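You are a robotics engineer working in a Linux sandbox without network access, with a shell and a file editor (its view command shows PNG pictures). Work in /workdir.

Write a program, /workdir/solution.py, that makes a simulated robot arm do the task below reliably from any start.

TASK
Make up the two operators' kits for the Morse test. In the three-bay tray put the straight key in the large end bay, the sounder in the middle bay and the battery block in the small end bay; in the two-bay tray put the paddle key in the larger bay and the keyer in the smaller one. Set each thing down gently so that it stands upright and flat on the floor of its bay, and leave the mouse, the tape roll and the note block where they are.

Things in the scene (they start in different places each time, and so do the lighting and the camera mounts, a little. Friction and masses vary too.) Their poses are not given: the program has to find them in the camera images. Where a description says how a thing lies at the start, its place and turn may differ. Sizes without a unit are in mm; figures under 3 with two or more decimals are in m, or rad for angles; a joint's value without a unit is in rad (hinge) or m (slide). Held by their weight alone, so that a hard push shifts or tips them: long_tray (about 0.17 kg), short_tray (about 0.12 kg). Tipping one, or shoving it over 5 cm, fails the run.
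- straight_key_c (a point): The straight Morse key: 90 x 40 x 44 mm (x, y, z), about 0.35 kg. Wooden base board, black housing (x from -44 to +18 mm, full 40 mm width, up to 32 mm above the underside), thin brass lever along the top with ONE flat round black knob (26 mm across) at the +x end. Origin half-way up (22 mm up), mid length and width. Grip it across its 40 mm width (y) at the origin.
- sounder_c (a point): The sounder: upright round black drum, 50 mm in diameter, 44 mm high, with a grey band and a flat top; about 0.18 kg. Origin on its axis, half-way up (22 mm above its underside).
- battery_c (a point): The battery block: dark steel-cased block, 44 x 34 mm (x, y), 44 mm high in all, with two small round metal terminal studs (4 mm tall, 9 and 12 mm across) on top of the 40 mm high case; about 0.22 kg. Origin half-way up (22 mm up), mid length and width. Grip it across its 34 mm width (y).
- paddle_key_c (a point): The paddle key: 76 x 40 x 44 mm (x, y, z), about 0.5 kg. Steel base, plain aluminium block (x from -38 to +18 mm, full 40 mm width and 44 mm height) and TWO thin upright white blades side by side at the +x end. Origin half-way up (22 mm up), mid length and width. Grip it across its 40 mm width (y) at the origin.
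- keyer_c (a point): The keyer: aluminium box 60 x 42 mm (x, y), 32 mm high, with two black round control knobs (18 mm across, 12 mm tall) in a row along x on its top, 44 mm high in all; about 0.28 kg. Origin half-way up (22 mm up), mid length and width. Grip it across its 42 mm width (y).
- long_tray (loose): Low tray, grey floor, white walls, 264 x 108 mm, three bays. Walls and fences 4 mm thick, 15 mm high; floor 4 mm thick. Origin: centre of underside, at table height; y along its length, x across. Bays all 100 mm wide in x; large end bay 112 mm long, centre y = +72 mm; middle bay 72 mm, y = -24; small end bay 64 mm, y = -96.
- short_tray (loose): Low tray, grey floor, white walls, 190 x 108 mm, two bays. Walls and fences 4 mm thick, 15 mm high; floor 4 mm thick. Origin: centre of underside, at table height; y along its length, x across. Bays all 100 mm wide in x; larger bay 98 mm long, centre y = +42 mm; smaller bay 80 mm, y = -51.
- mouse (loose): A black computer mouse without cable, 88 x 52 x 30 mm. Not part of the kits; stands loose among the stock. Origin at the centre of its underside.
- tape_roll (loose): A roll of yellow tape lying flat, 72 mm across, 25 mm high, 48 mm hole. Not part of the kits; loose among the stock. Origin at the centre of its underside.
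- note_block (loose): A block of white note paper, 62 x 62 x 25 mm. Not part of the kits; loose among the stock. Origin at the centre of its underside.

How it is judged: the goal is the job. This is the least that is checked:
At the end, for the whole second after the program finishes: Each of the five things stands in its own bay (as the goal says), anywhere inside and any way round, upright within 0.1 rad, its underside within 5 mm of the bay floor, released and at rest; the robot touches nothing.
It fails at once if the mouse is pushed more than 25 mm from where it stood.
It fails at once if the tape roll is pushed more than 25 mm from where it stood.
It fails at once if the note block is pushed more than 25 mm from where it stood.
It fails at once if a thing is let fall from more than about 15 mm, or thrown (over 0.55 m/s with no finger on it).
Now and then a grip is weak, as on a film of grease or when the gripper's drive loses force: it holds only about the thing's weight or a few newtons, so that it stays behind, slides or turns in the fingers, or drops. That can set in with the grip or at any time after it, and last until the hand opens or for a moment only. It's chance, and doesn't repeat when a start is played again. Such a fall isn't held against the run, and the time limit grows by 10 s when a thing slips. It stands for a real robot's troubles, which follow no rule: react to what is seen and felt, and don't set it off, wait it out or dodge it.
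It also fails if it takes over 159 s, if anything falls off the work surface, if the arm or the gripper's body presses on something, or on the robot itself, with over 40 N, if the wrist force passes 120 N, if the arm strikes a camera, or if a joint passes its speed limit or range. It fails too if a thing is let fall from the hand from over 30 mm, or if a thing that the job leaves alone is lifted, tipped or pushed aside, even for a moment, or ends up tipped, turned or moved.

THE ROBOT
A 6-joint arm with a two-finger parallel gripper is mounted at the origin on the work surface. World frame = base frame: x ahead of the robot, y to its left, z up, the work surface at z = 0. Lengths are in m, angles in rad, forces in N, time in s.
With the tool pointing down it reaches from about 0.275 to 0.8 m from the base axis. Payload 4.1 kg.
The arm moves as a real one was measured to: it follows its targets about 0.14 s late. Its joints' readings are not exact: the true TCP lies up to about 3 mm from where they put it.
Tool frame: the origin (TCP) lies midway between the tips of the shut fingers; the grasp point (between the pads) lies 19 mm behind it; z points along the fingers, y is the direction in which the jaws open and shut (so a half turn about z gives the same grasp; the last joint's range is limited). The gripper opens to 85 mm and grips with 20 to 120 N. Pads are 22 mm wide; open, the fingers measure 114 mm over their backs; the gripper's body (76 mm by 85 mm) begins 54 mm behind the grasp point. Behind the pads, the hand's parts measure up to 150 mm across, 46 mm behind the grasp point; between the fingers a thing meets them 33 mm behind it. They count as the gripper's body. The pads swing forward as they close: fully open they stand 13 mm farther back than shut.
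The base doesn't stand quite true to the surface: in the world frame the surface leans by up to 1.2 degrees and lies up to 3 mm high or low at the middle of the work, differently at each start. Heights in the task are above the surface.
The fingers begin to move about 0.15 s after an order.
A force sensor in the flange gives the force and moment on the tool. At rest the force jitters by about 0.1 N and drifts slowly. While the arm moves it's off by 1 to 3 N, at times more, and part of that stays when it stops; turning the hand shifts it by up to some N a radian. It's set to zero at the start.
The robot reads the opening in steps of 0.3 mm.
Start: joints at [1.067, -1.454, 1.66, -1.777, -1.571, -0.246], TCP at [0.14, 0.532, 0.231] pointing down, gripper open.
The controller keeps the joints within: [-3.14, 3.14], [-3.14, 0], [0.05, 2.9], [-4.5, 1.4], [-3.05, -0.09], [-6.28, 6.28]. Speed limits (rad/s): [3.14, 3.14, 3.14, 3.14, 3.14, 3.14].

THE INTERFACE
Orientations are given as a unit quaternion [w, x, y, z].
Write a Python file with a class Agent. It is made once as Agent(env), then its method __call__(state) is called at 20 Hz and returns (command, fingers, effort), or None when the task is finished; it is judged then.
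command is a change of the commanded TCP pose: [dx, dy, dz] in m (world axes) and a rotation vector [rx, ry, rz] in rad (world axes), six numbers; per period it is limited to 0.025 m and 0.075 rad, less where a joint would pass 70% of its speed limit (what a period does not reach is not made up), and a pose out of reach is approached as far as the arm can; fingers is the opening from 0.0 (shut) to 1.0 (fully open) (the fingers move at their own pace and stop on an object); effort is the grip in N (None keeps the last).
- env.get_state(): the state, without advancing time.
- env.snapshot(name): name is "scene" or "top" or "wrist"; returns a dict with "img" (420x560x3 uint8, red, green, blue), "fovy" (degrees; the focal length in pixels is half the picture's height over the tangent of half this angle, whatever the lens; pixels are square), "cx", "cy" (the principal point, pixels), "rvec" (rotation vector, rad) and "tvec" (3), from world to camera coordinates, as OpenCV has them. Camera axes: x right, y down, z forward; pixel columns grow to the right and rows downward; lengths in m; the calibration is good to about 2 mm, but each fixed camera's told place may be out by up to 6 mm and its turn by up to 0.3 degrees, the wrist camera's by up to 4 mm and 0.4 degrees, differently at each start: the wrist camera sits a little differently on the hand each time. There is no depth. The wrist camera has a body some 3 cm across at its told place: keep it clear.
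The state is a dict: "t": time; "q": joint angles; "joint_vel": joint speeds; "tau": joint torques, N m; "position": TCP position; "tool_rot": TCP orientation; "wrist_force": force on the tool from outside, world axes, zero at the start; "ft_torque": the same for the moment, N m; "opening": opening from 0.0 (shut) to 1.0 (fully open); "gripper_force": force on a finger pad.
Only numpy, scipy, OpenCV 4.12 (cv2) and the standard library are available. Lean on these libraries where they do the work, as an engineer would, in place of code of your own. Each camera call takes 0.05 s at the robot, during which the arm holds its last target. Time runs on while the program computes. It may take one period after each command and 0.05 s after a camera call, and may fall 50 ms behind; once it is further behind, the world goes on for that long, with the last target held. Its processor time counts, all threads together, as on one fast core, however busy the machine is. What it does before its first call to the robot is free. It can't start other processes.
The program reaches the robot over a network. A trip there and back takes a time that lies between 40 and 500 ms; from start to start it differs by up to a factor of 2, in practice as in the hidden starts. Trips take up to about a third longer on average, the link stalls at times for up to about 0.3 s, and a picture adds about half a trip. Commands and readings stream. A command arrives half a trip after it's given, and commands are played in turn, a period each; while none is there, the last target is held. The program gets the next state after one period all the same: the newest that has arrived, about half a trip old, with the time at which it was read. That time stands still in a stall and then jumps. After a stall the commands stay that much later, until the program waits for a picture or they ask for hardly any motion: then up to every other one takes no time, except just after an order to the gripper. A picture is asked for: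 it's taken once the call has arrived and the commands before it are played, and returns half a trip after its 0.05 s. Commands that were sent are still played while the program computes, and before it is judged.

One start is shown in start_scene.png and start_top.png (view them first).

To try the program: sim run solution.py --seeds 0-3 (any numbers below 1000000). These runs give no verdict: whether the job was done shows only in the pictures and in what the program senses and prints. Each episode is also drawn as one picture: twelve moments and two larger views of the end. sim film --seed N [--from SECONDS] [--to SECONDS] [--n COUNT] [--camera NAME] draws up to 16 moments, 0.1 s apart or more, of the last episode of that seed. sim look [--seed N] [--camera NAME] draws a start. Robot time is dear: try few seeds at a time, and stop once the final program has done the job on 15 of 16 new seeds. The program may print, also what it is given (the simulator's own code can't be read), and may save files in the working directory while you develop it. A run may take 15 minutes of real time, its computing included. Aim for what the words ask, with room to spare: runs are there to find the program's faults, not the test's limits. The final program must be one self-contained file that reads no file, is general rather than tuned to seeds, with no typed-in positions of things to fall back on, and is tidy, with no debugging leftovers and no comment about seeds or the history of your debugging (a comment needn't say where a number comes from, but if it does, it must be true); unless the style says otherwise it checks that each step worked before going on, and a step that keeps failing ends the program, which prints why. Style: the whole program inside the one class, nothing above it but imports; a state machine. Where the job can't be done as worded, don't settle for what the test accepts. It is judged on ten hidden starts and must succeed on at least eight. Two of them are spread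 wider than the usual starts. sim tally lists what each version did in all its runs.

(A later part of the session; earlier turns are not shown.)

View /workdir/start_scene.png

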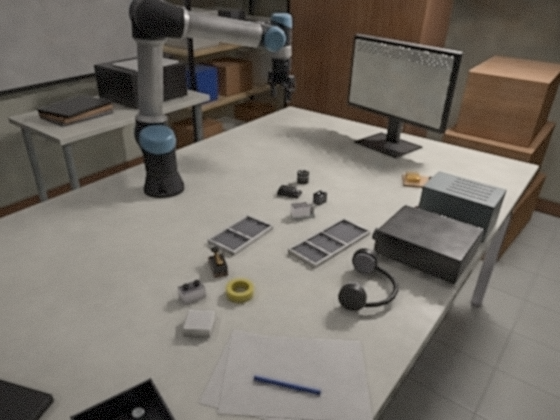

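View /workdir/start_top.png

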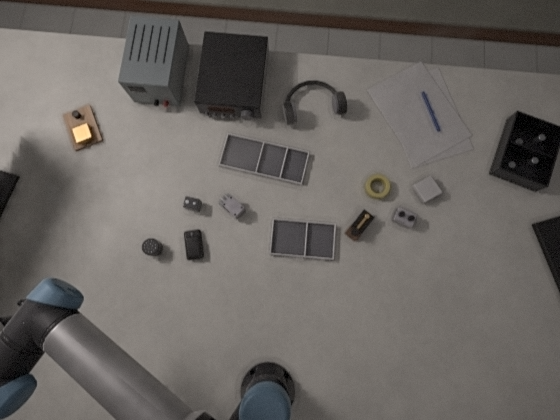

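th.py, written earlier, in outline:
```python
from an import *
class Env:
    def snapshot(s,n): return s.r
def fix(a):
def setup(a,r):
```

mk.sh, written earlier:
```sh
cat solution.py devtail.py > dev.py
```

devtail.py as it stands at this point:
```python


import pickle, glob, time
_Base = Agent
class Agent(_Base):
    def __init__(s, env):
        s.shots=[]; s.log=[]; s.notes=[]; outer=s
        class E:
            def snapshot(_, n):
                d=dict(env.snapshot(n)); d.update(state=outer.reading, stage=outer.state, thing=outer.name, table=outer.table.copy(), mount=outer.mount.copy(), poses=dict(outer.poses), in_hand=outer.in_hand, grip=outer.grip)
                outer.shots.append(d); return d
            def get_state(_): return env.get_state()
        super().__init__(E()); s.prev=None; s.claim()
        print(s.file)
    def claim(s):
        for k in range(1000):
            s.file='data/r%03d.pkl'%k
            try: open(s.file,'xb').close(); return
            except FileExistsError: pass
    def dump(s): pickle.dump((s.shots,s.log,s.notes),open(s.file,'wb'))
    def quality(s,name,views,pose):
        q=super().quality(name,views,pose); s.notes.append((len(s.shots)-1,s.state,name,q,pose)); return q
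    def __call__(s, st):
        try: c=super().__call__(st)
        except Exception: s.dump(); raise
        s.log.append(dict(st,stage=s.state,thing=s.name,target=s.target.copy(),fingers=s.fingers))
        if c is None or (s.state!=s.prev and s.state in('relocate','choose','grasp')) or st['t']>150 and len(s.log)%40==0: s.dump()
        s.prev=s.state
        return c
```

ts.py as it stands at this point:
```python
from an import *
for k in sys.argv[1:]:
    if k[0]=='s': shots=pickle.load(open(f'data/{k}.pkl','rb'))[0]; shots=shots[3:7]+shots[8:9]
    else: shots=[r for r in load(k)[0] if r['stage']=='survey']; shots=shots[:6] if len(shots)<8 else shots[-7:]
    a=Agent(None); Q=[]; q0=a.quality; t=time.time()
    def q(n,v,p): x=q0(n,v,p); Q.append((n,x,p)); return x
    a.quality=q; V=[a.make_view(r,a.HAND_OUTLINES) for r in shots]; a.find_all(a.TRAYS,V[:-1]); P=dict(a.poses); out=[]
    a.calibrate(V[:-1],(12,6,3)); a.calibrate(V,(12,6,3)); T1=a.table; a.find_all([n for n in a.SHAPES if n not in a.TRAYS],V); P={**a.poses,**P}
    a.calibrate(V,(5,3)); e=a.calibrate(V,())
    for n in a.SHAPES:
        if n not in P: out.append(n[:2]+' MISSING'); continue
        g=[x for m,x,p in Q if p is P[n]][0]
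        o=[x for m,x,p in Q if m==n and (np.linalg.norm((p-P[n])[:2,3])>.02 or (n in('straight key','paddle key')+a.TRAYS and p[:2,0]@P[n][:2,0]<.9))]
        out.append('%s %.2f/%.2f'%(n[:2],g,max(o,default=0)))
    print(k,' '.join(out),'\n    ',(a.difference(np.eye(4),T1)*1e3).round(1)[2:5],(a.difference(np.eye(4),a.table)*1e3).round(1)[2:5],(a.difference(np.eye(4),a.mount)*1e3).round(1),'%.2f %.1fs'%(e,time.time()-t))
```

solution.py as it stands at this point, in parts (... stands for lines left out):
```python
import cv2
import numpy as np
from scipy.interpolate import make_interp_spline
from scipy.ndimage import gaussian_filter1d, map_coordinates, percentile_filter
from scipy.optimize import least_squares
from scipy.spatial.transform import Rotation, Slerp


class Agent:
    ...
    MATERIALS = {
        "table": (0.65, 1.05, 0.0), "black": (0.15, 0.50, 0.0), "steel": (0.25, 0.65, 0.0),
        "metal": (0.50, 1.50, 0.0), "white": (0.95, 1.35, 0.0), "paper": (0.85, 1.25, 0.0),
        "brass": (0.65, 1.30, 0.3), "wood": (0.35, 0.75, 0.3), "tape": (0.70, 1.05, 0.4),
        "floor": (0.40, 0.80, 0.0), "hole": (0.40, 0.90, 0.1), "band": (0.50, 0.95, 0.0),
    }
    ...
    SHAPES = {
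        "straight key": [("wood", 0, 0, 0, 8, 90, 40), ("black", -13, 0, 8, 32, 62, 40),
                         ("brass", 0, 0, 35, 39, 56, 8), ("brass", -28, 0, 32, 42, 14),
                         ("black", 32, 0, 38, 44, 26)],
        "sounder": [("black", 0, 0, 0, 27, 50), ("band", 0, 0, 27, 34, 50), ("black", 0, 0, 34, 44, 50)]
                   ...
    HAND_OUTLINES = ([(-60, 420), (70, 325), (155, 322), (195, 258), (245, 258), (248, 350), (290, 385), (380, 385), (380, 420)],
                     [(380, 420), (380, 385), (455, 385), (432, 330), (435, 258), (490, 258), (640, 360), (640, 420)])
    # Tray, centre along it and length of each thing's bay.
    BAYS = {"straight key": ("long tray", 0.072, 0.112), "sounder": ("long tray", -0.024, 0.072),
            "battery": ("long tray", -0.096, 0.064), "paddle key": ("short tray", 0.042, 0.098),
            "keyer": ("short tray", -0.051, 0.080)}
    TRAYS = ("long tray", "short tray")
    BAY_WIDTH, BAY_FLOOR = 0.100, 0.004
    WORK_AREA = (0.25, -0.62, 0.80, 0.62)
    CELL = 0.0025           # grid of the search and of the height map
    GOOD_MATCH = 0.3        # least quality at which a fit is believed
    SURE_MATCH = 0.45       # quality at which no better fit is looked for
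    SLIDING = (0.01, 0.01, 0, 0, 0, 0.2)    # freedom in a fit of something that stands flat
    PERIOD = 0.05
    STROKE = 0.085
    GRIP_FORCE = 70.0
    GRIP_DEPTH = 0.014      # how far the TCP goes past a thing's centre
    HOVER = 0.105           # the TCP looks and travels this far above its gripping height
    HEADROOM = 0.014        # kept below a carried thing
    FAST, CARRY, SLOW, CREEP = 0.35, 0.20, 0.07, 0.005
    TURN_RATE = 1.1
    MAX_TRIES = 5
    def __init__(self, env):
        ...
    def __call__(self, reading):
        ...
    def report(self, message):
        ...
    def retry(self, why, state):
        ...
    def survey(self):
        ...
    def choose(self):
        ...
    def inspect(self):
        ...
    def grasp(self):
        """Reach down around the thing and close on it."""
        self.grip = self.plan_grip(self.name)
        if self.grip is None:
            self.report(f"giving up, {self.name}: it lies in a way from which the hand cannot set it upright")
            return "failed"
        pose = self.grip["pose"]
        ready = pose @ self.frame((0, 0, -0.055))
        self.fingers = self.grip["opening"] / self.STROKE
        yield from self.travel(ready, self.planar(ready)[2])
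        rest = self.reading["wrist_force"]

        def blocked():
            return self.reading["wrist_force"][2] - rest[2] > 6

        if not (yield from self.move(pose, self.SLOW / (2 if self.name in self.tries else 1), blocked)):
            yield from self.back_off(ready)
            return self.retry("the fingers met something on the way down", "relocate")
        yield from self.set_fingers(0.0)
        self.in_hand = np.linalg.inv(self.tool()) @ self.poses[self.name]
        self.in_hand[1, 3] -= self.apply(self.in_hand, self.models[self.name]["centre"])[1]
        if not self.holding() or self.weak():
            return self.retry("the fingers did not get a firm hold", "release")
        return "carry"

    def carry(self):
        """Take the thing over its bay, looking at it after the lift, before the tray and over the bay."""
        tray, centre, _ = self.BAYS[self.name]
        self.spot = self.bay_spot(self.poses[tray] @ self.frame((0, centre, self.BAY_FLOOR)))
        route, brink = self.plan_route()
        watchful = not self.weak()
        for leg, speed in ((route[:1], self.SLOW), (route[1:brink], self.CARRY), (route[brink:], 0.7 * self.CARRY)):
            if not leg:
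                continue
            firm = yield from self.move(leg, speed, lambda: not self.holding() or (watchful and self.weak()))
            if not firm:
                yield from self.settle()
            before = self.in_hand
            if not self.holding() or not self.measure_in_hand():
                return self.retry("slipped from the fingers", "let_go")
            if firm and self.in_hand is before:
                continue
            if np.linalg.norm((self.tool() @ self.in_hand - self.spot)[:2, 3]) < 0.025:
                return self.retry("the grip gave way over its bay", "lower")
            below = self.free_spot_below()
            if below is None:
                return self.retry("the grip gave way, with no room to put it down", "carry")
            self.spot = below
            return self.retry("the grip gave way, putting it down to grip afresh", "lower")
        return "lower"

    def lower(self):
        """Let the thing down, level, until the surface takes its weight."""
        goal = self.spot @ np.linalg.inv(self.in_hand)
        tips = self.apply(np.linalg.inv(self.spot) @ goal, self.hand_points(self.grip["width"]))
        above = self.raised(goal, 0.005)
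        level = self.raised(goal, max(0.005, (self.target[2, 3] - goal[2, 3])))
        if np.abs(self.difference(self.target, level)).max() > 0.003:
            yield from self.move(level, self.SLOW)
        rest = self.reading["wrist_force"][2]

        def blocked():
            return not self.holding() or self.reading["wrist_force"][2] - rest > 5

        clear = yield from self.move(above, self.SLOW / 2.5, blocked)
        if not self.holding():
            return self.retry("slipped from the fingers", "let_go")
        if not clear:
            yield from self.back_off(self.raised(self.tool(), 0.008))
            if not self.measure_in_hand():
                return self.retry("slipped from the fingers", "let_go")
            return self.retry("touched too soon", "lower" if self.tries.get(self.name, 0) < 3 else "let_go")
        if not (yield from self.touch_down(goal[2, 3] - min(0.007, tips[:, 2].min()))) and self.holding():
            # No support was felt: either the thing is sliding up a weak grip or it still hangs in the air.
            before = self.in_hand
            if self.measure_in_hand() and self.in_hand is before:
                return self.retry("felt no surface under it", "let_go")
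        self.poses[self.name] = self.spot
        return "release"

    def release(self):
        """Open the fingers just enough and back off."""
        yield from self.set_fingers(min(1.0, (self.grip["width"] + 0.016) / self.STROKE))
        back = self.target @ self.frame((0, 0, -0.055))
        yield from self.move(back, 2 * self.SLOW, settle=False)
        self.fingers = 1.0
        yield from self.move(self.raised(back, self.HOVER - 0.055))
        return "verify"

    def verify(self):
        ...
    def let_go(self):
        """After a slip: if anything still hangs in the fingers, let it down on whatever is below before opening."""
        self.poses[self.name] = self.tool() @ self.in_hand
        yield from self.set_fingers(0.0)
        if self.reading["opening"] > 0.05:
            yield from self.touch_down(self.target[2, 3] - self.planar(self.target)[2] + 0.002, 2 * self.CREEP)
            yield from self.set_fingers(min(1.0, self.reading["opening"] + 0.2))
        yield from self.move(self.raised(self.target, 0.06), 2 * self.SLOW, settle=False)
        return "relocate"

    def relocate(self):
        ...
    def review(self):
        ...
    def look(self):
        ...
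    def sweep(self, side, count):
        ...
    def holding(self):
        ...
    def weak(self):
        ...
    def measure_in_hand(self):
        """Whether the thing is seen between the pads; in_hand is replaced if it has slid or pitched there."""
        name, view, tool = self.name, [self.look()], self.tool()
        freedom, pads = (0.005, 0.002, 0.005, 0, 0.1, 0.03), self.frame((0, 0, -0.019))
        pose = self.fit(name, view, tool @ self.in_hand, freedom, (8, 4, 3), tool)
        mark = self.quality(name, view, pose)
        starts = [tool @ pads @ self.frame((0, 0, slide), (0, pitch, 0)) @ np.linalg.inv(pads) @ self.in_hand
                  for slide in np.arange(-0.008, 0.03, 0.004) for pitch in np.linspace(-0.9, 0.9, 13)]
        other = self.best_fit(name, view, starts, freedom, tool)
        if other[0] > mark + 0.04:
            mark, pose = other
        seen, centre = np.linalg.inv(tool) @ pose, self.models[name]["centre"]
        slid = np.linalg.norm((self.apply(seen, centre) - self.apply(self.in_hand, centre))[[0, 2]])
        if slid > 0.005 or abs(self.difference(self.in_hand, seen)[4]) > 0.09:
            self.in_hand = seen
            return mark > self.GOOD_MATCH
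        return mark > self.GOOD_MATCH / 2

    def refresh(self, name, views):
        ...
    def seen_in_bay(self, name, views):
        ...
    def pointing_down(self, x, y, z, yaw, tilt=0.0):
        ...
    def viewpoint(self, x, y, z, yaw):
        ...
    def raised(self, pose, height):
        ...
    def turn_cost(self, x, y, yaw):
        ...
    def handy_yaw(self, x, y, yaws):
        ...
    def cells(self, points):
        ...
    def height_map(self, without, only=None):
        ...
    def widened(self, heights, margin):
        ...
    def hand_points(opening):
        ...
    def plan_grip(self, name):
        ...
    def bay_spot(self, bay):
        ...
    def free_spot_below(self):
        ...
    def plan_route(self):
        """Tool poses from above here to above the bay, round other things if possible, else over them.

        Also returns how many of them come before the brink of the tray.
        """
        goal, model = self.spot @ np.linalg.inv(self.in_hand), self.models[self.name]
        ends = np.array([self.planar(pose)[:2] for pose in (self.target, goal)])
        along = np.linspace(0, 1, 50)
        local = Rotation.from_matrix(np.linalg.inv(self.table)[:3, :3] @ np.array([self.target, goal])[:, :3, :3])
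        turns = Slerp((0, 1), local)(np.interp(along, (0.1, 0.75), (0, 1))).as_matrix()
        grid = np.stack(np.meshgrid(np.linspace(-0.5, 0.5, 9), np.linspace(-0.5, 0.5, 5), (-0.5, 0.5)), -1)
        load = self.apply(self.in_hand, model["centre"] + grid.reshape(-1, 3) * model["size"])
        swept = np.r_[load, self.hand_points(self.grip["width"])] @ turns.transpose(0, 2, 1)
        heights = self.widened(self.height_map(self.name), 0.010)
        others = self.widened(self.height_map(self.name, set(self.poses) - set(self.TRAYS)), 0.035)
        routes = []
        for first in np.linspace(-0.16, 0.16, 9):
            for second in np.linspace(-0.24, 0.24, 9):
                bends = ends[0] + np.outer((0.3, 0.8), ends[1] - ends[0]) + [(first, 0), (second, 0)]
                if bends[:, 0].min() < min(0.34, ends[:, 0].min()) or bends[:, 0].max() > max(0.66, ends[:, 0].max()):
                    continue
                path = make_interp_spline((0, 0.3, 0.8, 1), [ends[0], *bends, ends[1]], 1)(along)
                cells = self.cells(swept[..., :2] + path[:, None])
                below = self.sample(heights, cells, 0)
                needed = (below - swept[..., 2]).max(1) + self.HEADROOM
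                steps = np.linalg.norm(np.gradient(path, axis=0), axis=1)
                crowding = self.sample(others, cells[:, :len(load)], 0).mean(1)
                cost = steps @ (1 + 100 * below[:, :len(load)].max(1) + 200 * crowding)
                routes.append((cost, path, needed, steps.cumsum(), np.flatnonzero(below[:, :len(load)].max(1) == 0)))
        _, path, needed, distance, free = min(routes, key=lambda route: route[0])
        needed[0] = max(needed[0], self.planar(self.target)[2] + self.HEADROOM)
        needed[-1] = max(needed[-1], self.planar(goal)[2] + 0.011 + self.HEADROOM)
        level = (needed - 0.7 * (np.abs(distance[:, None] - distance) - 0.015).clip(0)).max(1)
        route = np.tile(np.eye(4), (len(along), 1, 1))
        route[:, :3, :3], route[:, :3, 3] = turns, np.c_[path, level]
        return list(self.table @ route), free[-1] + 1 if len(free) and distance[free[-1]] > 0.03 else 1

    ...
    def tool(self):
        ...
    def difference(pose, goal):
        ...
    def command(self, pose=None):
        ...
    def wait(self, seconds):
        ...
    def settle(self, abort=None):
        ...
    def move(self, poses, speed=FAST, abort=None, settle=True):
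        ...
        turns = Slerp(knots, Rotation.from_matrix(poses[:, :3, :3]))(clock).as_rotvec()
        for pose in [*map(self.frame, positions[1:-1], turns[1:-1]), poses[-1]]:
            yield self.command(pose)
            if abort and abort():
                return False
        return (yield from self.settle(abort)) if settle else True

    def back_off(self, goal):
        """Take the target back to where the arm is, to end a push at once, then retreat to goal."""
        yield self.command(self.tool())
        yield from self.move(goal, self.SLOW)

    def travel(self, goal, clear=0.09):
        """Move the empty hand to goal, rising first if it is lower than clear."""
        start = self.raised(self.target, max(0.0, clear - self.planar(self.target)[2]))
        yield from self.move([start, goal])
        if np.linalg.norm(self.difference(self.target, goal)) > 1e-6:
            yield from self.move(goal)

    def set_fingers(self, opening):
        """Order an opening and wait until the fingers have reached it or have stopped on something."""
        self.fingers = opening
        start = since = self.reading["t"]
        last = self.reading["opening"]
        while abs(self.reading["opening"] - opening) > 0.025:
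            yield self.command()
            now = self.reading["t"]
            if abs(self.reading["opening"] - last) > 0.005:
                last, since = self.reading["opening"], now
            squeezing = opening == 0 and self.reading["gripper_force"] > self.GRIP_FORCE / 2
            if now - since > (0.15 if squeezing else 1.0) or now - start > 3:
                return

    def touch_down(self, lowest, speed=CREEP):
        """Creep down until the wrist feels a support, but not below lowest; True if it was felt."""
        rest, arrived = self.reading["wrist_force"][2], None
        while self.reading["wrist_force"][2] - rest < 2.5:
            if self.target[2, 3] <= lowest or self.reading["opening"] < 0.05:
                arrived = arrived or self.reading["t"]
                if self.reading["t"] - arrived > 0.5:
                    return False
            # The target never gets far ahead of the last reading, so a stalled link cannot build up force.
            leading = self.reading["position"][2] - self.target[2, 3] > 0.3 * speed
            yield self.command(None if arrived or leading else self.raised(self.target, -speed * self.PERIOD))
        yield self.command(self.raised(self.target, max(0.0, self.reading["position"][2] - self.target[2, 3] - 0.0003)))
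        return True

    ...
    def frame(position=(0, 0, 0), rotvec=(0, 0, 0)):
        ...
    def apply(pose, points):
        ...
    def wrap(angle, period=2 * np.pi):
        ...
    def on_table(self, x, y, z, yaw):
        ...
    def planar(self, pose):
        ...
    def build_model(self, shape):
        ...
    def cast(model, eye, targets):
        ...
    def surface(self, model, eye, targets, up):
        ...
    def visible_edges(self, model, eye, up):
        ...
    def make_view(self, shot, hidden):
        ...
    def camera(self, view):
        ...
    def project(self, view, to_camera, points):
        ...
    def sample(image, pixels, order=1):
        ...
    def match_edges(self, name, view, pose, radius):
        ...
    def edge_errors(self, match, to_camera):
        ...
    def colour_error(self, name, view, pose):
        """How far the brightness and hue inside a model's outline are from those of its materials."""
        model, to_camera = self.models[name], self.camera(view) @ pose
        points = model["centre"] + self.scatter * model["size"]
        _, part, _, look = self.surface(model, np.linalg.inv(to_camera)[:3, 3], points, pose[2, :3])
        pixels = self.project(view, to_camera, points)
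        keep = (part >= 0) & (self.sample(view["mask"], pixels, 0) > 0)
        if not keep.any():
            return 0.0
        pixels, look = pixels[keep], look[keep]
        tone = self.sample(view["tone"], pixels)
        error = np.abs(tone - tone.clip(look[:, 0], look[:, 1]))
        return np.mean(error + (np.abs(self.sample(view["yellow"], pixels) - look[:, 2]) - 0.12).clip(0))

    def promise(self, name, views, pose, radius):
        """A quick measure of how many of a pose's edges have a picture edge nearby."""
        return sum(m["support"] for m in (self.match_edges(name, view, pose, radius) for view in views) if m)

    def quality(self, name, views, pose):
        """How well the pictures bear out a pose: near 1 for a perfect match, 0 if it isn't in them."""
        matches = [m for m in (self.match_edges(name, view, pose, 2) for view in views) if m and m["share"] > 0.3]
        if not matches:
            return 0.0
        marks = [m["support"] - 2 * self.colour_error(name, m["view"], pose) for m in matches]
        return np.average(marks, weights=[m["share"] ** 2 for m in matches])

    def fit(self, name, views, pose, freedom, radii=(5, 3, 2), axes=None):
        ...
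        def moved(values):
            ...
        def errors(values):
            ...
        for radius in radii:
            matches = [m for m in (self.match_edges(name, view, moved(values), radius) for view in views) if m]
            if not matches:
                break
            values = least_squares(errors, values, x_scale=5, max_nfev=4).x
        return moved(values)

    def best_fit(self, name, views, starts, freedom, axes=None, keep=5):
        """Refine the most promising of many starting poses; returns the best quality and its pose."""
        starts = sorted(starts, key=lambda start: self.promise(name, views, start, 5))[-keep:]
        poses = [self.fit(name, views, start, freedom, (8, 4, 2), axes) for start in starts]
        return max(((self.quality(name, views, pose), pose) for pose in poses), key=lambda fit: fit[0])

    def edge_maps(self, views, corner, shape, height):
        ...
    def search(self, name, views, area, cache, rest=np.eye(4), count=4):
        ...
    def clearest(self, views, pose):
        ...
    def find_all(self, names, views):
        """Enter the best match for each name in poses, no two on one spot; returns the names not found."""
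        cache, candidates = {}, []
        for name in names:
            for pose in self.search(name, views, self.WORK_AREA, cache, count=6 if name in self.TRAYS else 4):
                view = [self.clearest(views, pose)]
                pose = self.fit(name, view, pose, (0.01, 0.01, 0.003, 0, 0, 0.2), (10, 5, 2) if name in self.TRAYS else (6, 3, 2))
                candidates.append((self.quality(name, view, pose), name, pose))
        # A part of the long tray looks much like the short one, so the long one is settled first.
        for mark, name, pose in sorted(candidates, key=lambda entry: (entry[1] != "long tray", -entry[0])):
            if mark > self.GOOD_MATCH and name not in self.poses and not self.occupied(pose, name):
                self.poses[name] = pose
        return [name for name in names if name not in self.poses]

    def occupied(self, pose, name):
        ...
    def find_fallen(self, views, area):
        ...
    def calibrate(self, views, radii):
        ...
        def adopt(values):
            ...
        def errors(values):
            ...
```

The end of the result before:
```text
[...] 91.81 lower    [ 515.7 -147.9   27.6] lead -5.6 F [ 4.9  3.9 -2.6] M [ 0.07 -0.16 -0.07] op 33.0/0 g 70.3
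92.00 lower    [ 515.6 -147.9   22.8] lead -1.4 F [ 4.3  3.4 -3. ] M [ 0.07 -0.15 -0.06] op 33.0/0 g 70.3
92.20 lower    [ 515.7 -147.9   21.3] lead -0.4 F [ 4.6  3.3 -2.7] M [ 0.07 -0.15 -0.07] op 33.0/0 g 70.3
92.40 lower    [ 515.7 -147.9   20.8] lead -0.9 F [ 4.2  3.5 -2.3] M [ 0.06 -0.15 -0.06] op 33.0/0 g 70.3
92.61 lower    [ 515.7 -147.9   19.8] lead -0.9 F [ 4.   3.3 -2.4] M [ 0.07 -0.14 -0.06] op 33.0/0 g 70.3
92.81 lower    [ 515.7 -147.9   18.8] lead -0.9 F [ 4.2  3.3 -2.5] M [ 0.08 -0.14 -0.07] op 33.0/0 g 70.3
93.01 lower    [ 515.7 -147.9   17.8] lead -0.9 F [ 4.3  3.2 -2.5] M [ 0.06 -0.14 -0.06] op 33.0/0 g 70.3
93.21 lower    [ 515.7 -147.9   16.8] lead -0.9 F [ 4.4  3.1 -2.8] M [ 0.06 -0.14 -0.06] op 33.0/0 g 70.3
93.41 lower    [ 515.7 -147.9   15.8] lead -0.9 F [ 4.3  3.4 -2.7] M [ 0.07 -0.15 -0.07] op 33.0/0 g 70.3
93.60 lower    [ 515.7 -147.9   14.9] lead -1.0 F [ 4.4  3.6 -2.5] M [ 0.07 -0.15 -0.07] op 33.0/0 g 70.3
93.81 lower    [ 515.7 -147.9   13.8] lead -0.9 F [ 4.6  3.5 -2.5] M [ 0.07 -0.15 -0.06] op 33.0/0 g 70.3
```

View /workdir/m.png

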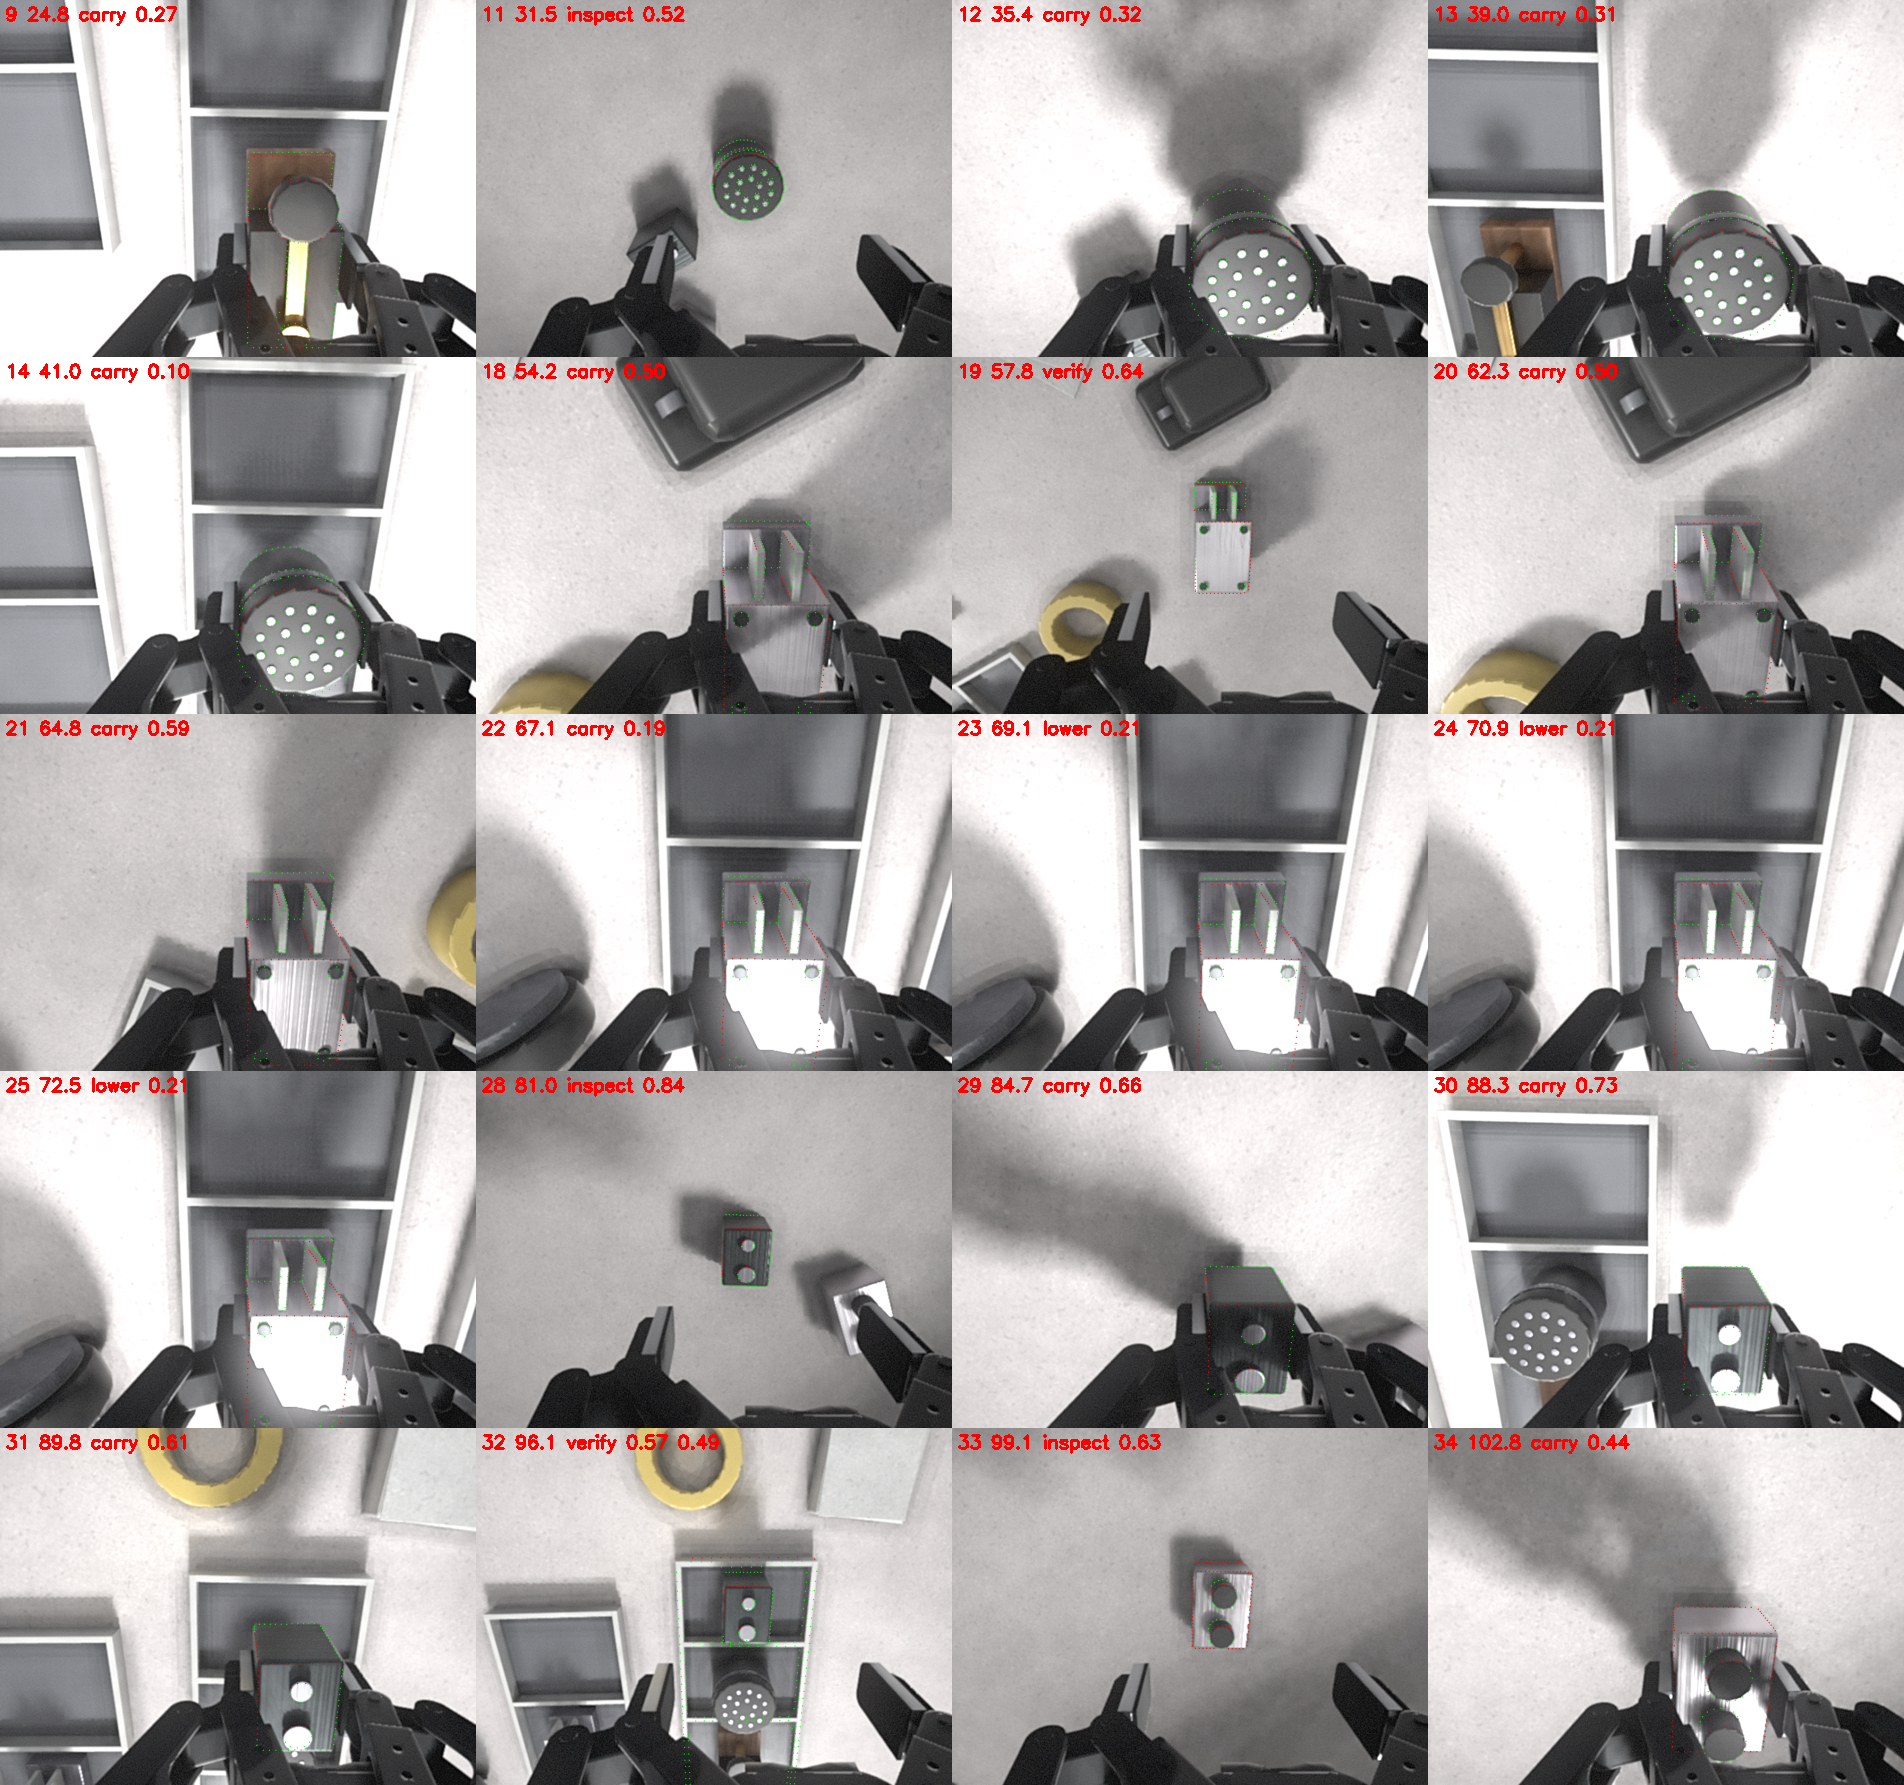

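```bash
cd /workdir; python3 - <<'E'
s=open('solution.py').read()
def rep(a,b,n=1):
    global s
    assert s.count(a)==n,(a,s.count(a)); s=s.replace(a,b)
def between(a,b,new):
    global s
    i=s.index(a); j=s.index(b,i); s=s[:i]+new+s[j:]
# glare
rep('''    def quality(self, name, views, pose):
        """How well the pictures bear out a pose: near 1 for a perfect match, 0 if it isn't in them."""''',
'''    def quality(self, name, views, pose, colour=1.0):
        """How well the pictures bear out a pose: near 1 for a perfect match, 0 if it isn't in them.

        colour weighs wrong colours against missing edges. It tells things apart, but glare upsets it.
        """''')
rep('m["support"] - 2 * self.colour_error','m["support"] - colour * self.colour_error')
rep('error = np.abs(tone - tone.clip(look[:, 0], look[:, 1]))','error = np.abs(tone - tone.clip(look[:, 0], look[:, 1])).clip(0, 0.35)')
rep('candidates.append((self.quality(name, view, pose), name, pose))','candidates.append((self.quality(name, view, pose, 2.0), name, pose))')
rep('def best_fit(self, name, views, starts, freedom, axes=None, keep=5):','def best_fit(self, name, views, starts, freedom, axes=None, keep=5, colour=1.0):')
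rep('((self.quality(name, views, pose), pose) for pose in poses)','((self.quality(name, views, pose, colour), pose) for pose in poses)')
rep('''        mark = self.quality(name, view, pose)
        starts''','''        mark = self.quality(name, view, pose, 0.0)
        starts''')
rep('other = self.best_fit(name, view, starts, freedom, tool)','other = self.best_fit(name, view, starts, freedom, tool, colour=0.0)')
rep('''        if slid > 0.005 or abs(self.difference(self.in_hand, seen)[4]) > 0.09:
            self.in_hand = seen
            return mark > self.GOOD_MATCH
        return mark > self.GOOD_MATCH / 2''','''        if mark > self.GOOD_MATCH and (slid > 0.006 or abs(self.difference(self.in_hand, seen)[4]) > 0.1):
            self.in_hand = seen
        return mark > self.GOOD_MATCH''')
rep("(0.005, 0.002, 0.005, 0, 0.1, 0.03)","(0.004, 0.002, 0.003, 0, 0.06, 0.03)")
# carry stops
rep('''looking at it after the lift, before the tray and over the bay."""''','''stopping to look at it before it passes over anything."""''')
rep('''        route, brink = self.plan_route()
        watchful = not self.weak()
        for leg, speed in ((route[:1], self.SLOW), (route[1:brink], self.CARRY), (route[brink:], 0.7 * self.CARRY)):
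            if not leg:
                continue
''','''        legs = self.plan_route()
        watchful = not self.weak()
        for leg in legs:
            speed = self.SLOW if leg is legs[0] else 0.7 * self.CARRY if leg is legs[-1] else self.CARRY
''')
rep('''        """Tool poses from above here to above the bay, round other things if possible, else over them.

        Also returns how many of them come before the brink of the tray.
        """''','''        """Tool poses from here to above the bay, round other things if possible, else over them.

        They come in legs: the lift, then one for each stretch that ends where free table ends, then the last.
        """''')
between('        for first in np.linspace(-0.16','        needed[0] =','''        for first, second, share in product(np.linspace(-0.16, 0.16, 7), np.linspace(-0.24, 0.24, 9), (0.75, 0.9, 1.05)):
            bends = ends[0] + np.outer((0.3, share), ends[1] - ends[0]) + [(first, 0), (second, 0)]
            if bends[:, 0].min() < min(0.34, ends[:, 0].min()) or bends[:, 0].max() > max(0.66, ends[:, 0].max()):
                continue
            corners = np.array([ends[0], *bends, ends[1]])
            lengths = np.r_[0, np.cumsum(np.linalg.norm(np.diff(corners, axis=0), axis=1) + 1e-6)]
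            path = make_interp_spline(lengths, corners, 1)(along * lengths[-1])
            cells = self.cells(swept[..., :2] + path[:, None])
            below = self.sample(heights, cells, 0)
            under_load = below[:, :len(load)].max(1)
            crowding = self.sample(others, cells[:, :len(load)], 0).mean(1)
            routes.append((lengths[-1] * np.mean(1 + 150 * under_load + 200 * crowding), path,
                           (below - swept[..., 2]).max(1) + self.HEADROOM, along * lengths[-1], under_load == 0))
        _, path, needed, distance, free = min(routes, key=lambda route: route[0])
''')
rep('''return list(self.table @ route), free[-1] + 1 if len(free) and distance[free[-1]] > 0.03 else 1''',
'''stops = [1]
        for brink in np.flatnonzero(free[:-1] & ~free[1:]):
            if distance[brink] - distance[stops[-1] - 1] > 0.05:
                stops.append(brink + 1)
        return np.split(self.table @ route, stops)''')
rep('''            if bends[:, 0].min() < min(0.34, ends[:, 0].min()) or bends[:, 0].max() > max(0.66, ends[:, 0].max()):
                continue
''','''            bends[:, 0] = bends[:, 0].clip(min(0.32, ends[:, 0].min()), max(0.66, ends[:, 0].max()))
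''')
rep('import cv2\n','from itertools import product\n\nimport cv2\n')
between('    def lower(self):','    def release(self):','''    def lower(self):
        """Let the thing down, level, until the surface takes its weight."""
        goal = self.spot @ np.linalg.inv(self.in_hand)
        height = max(0.0, self.target[2, 3] - goal[2, 3])
        if np.abs(self.difference(self.target, self.raised(goal, height))).max() > 0.003:
            yield from self.move(self.raised(goal, height), self.SLOW)
        rest = self.reading["wrist_force"][2]

        def stop():
            return not self.holding() or self.reading["wrist_force"][2] - rest > 4

        if (yield from self.move(self.raised(goal, min(height, 0.005)), self.SLOW / 2.5, stop)):
            hand = self.apply(np.linalg.inv(self.in_hand), self.hand_points(self.grip["width"]))
            felt = yield from self.touch_down(goal[2, 3] - min(0.008, hand[:, 2].min()), rest)
        else:
            felt = self.holding()
            yield self.command(self.tool())
        if not self.holding():
            return self.retry("slipped from the fingers", "let_go")
        if not felt:
            self.report(f"{self.name}: too little force felt at the surface, the picture will have to tell")
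        elif self.reading["position"][2] - goal[2, 3] > self.WALL - 0.002:
            # As high as a wall: it has either met one or slid down in the fingers.
            yield from self.move(self.raised(self.target, 0.005), self.SLOW)
            before = self.in_hand
            moved = self.measure_in_hand() and self.in_hand is not before
            return self.retry("touched too soon", "lower" if moved else "let_go")
        self.poses[self.name] = self.spot
        return "release"

''')
rep('def touch_down(self, lowest, speed=CREEP):','def touch_down(self, lowest, rest, speed=CREEP):')
rep('''"""Creep down until the wrist feels a support, but not below lowest; True if it was felt."""
        rest, arrived = self.reading["wrist_force"][2], None''','''"""Creep down, but not below lowest, until the upward force exceeds rest; True if it did."""
        arrived = None''')
rep('''yield from self.touch_down(self.target[2, 3] - self.planar(self.target)[2] + 0.002, 2 * self.CREEP)''',
'''lowest = self.target[2, 3] - self.planar(self.target)[2] + 0.002
            yield from self.touch_down(lowest, self.reading["wrist_force"][2], 1.6 * self.CREEP)''')
rep('BAY_WIDTH, BAY_FLOOR = 0.100, 0.004','BAY_WIDTH, BAY_FLOOR, WALL = 0.100, 0.004, 0.011    # WALL: height above the bay\'s floor')
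rep('self.planar(goal)[2] + 0.011 +','self.planar(goal)[2] + self.WALL +')
between('    def back_off(','    def set_fingers(','''    def travel(self, goal):
        """Move the empty hand to goal, high enough on the way to pass over everything."""
        poses = [self.raised(pose, max(0.0, 0.09 - self.planar(pose)[2])) for pose in (self.target, goal)]
        yield from self.move([*poses, goal])
        if not np.array_equal(self.target, goal):
            yield from self.move(goal)

''')
rep('yield from self.travel(ready, self.planar(ready)[2])','yield from self.travel(ready)')
rep('''            yield from self.back_off(ready)
''','''            yield self.command(self.tool())
            yield from self.move(ready, self.SLOW)
''')
open('solution.py','w').write(s)
d=open('devtail.py').read()
d=d.replace("def quality(s,name,views,pose):","def quality(s,name,views,pose,*c):").replace("quality(name,views,pose);","quality(name,views,pose,*c);")
open('devtail.py','w').write(d)
t=open('ts.py').read().replace("def q(n,v,p): x=q0(n,v,p)","def q(n,v,p,*c): x=q0(n,v,p,*c)"); open('ts.py','w').write(t)
E
cat > t2.py <<'E'
from th import *
for k in sys.argv[1:]:
  shots,log,notes=load(k); a=Agent(Env()); Q=[]; q0=a.quality
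  def q(*x): v=q0(*x); Q.append(v); return v
  a.quality=q; out=[]
  for i,r in enumerate(shots):
    if r['stage'] in('carry','lower'):
        setup(a,r); Q.clear(); ok=a.measure_in_hand(); out.append('%s%.2f%s'%(a.name[:2],max(Q),'' if a.in_hand is r['in_hand'] else '*MOVED'))
    if r['stage']=='inspect':
        setup(a,r); n=a.name; g=a.grip=a.plan_grip(n); a.target=g['pose']; a.in_hand=np.linalg.inv(g['pose'])@a.poses[n]; a.spot=a.bay_spot(a.poses[a.BAYS[n][0]]@a.frame((0,a.BAYS[n][1],.004))); t=time.time(); L=a.plan_route(); R=np.concatenate(L)
        print('  ',n[:6],g['room'],[len(l) for l in L],'len %.2f'%np.linalg.norm(np.diff(R[:,:2,3],axis=0),axis=1).sum(),'%.2fs'%(time.time()-t),[int(a.planar(p)[2]*1e3-8) for p in R[::3]])
  print(k,*out)
E
python3 t2.py 5 6 7 8; python3 ts.py 2 6 7 | grep st; sh mk.sh
```

```text
   paddle 0.012 [1, 35, 14] len 0.39 0.21s [14, 14, 14, 14, 14, 14, 14, 14, 14, 14, 14, 23, 29, 29, 29, 29, 29]
   straig 0.012 [1, 10, 21, 18] len 0.59 0.19s [14, 14, 14, 22, 28, 28, 28, 28, 28, 14, 22, 28, 28, 28, 28, 28, 29]
   keyer 0.012 [1, 29, 13, 7] len 0.72 0.21s [14, 14, 14, 13, 13, 14, 14, 14, 13, 13, 28, 20, 13, 13, 28, 28, 28]
   sounde 0.012 [1, 34, 15] len 0.51 0.19s [14, 14, 14, 14, 14, 16, 31, 31, 19, 14, 14, 25, 29, 29, 29, 29, 29]
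   batter 0.012 [1, 40, 9] len 0.47 0.15s [13, 14, 13, 14, 13, 14, 13, 14, 14, 14, 14, 20, 20, 26, 28, 28, 29]
5 pa0.59 pa0.75 pa0.68 st0.57 st0.58 st0.54 ke0.52 ke0.58 ke0.55*MOVED so0.61 so0.62 so0.67 ba0.75 ba0.81 ba0.70
   straig 0.012 [1, 49] len 0.16 0.20s [14, 17, 23, 28, 28, 28, 28, 28, 28, 28, 28, 28, 28, 28, 28, 29, 29]
   sounde 0.012 [1, 40, 9] len 0.56 0.11s [14, 14, 14, 14, 14, 14, 14, 14, 14, 14, 14, 14, 14, 23, 29, 29, 29]
   paddle 0.012 [1, 27, 22] len 0.42 0.11s [14, 14, 14, 14, 14, 14, 14, 14, 15, 29, 29, 29, 29, 29, 29, 29, 29]
   batter 0.012 [1, 42, 7] len 0.62 0.11s [14, 14, 13, 14, 14, 14, 14, 14, 13, 14, 14, 14, 14, 13, 28, 28, 29]
   keyer 0.012 [1, 27, 22] len 0.73 0.11s [13, 13, 13, 13, 13, 13, 13, 13, 13, 28, 28, 28, 39, 39, 28, 28, 29]
6 st0.64 st0.68 st0.60 so0.50 so0.56 so0.58 pa0.56 pa0.54 pa0.61 pa0.58 pa0.57 pa0.57 pa0.57 ba0.71 ba0.79 ba0.61 ke0.51 ke0.58 ke0.55
   paddle 0.012 [1, 26, 23] len 0.23 0.17s [14, 14, 14, 14, 14, 14, 14, 19, 29, 29, 29, 29, 29, 29, 29, 29, 29]
   keyer 0.012 [1, 42, 7] len 0.62 0.12s [13, 13, 13, 13, 13, 13, 13, 13, 13, 13, 13, 13, 13, 13, 28, 28, 28]
   straig 0.012 [1, 38, 11] len 0.70 0.12s [14, 14, 14, 14, 14, 14, 14, 14, 14, 14, 14, 13, 14, 28, 28, 28, 29]
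   batter 0.012 [1, 38, 11] len 0.45 0.11s [14, 14, 14, 14, 14, 14, 14, 14, 14, 14, 14, 14, 20, 28, 28, 28, 29]
   sounde 0.012 [1, 40, 9] len 0.59 0.18s [14, 14, 14, 14, 14, 14, 14, 14, 14, 14, 14, 14, 14, 22, 29, 29, 29]
7 pa0.70 pa0.72 pa0.59 ke0.53 ke0.61 ke0.64 st0.71 st0.68 st0.64 ba0.76 ba0.81 ba0.74 so0.66 so0.64 so0.67
   straig 0.012 [1, 19, 12, 18] len 0.41 0.11s [13, 13, 13, 13, 13, 13, 27, 28, 28, 20, 27, 28, 28, 28, 28, 28, 28]
   batter 0.012 [1, 25, 24] len 0.15 0.11s [13, 13, 13, 13, 13, 15, 22, 28, 28, 28, 28, 28, 28, 28, 28, 28, 28]
   sounde 0.012 [1, 33, 16] len 0.37 0.17s [14, 14, 14, 14, 14, 14, 14, 14, 14, 14, 20, 29, 29, 29, 29, 29, 29]
   keyer 0.012 [1, 37, 12] len 0.36 0.11s [13, 13, 13, 13, 13, 14, 13, 14, 13, 13, 13, 13, 28, 28, 28, 28, 28]
   paddle 0.012 [1, 9, 24, 16] len 0.39 0.11s [14, 14, 27, 39, 39, 38, 30, 14, 14, 14, 17, 29, 29, 29, 29, 29, 29]
8 st0.53 st0.54 st0.53 ba0.68 ba0.68 ba0.61 so0.69 so0.72 so0.70 ke0.64 ke0.45 ke0.58 pa0.60 pa0.64 pa0.62
2 st 0.72/0.29 so 0.81/0.04 ba 0.82/0.45 pa 0.80/0.49 ke 0.76/0.20 mo 0.61/0.32 ta 0.60/-0.04 no 0.83/0.02 lo 0.74/0.58 sh 0.81/0.61 
6 st 0.65/0.22 so 0.67/0.17 ba 0.82/0.38 pa 0.73/0.22 ke 0.76/0.21 mo 0.63/0.35 ta 0.66/-0.28 no 0.91/0.11 lo 0.87/0.62 sh 0.83/0.62 
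7 st 0.71/0.30 so 0.70/0.07 ba 0.86/0.38 pa 0.75/0.22 ke 0.63/0.13 mo 0.60/0.28 ta 0.67/-0.12 no 0.81/0.10 lo 0.85/0.56 sh 0.82/0.66
```

```bash
cd /workdir; sed -i 's/other\[0\] > mark + 0.04/other[0] > mark + 0.07/' solution.py; python3 t2.py 5 | tail -1; sh mk.sh
cat > inj.py <<'E'

_Dev=Agent
class Agent(_Dev):
    done=None; until=0
    def __call__(s,st):
        if s.done is None: s.done=set()
        c=super().__call__(st)
        if c is None: return c
        if s.state=='carry' and s.name not in s.done and len(s.done)<3 and s.spot is not None:
            d=np.linalg.norm((s.target-s.spot)[:2,3])
            if d<(0.052,0.044,0.06)[len(s.done)]: s.done.add(s.name); s.until=st['t']+0.45; print('  inject drop',s.name,round(st['t'],1))
        if st['t']<s.until: return c[0],(s.grip['width']+0.004)/0.085,c[2]
        return c
E
cat dev.py inj.py > drop.py; sim run drop.py --seeds 7-8
```

```text
5 pa0.59 pa0.75 pa0.68 st0.57 st0.58 st0.54 ke0.52 ke0.58 ke0.55 so0.61 so0.62 so0.67 ba0.75 ba0.81 ba0.70
seed 7: ran (70.29 s, 7.28 s of it while the program computed)
  peaks (forces smoothed over 0.04 s; joint_speed as a share of its limit): {'wrist_N': 12.53, 'joint_speed': 0.63}
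  printed:
    data/r009.pkl
     23.2 s: keyer: the grip gave way, putting it down to grip afresh
      inject drop keyer 34.1
     34.7 s: keyer: the grip gave way, with no room to put it down
     35.3 s: keyer: slipped from the fingers
     39.4 s: keyer: found leaning 0 degrees
     39.4 s: keyer: stands in its bay
      inject drop battery 49.3
     49.9 s: battery: slipped from the fingers
     53.5 s: battery: found leaning 90 degrees
     62.0 s: battery: the fingers did not get a firm hold
     65.3 s: battery: not seen standing in its bay
     68.3 s: battery: found leaning 180 degrees
     68.3 s: giving up, battery: it lies in a way from which the hand cannot set it upright
seed 8: ran (143.26 s, 12.19 s of it while the program computed)
  peaks (forces smoothed over 0.04 s; joint_speed as a share of its limit): {'wrist_N': 27.84, 'joint_speed': 0.51}
  printed:
    data/r010.pkl
     22.0 s: sounder: the fingers did not get a firm hold
      inject drop sounder 30.7
     31.3 s: sounder: slipped from the fingers
     35.0 s: sounder: found leaning 18 degrees
     49.1 s: sounder: stands in its bay
      inject drop battery 57.2
     57.8 s: battery: the grip gave way, with no room to put it down
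     58.3 s: battery: slipped from the fingers
     61.8 s: battery: found leaning 90 degrees
     67.4 s: battery: the grip gave way, putting it down to grip afresh
     85.3 s: battery: stands in its bay
      inject drop paddle key 94.8
     95.4 s: paddle key: the grip gave way, with no room to put it down
     96.5 s: paddle key: the grip gave way, with no room to put it down
    100.7 s: paddle key: touched too soon
    105.5 s: paddle key: found leaning 0 degrees
    105.5 s: paddle key: stands in its bay
    122.2 s: keyer: stands in its bay
    137.4 s: straight key: stands in its bay
    141.7 s: both kits are complete
seed 7 drawn, picture: /workdir/pics/film_17_7.png
seed 8 drawn, picture: /workdir/pics/film_17_8.png
2 run
```

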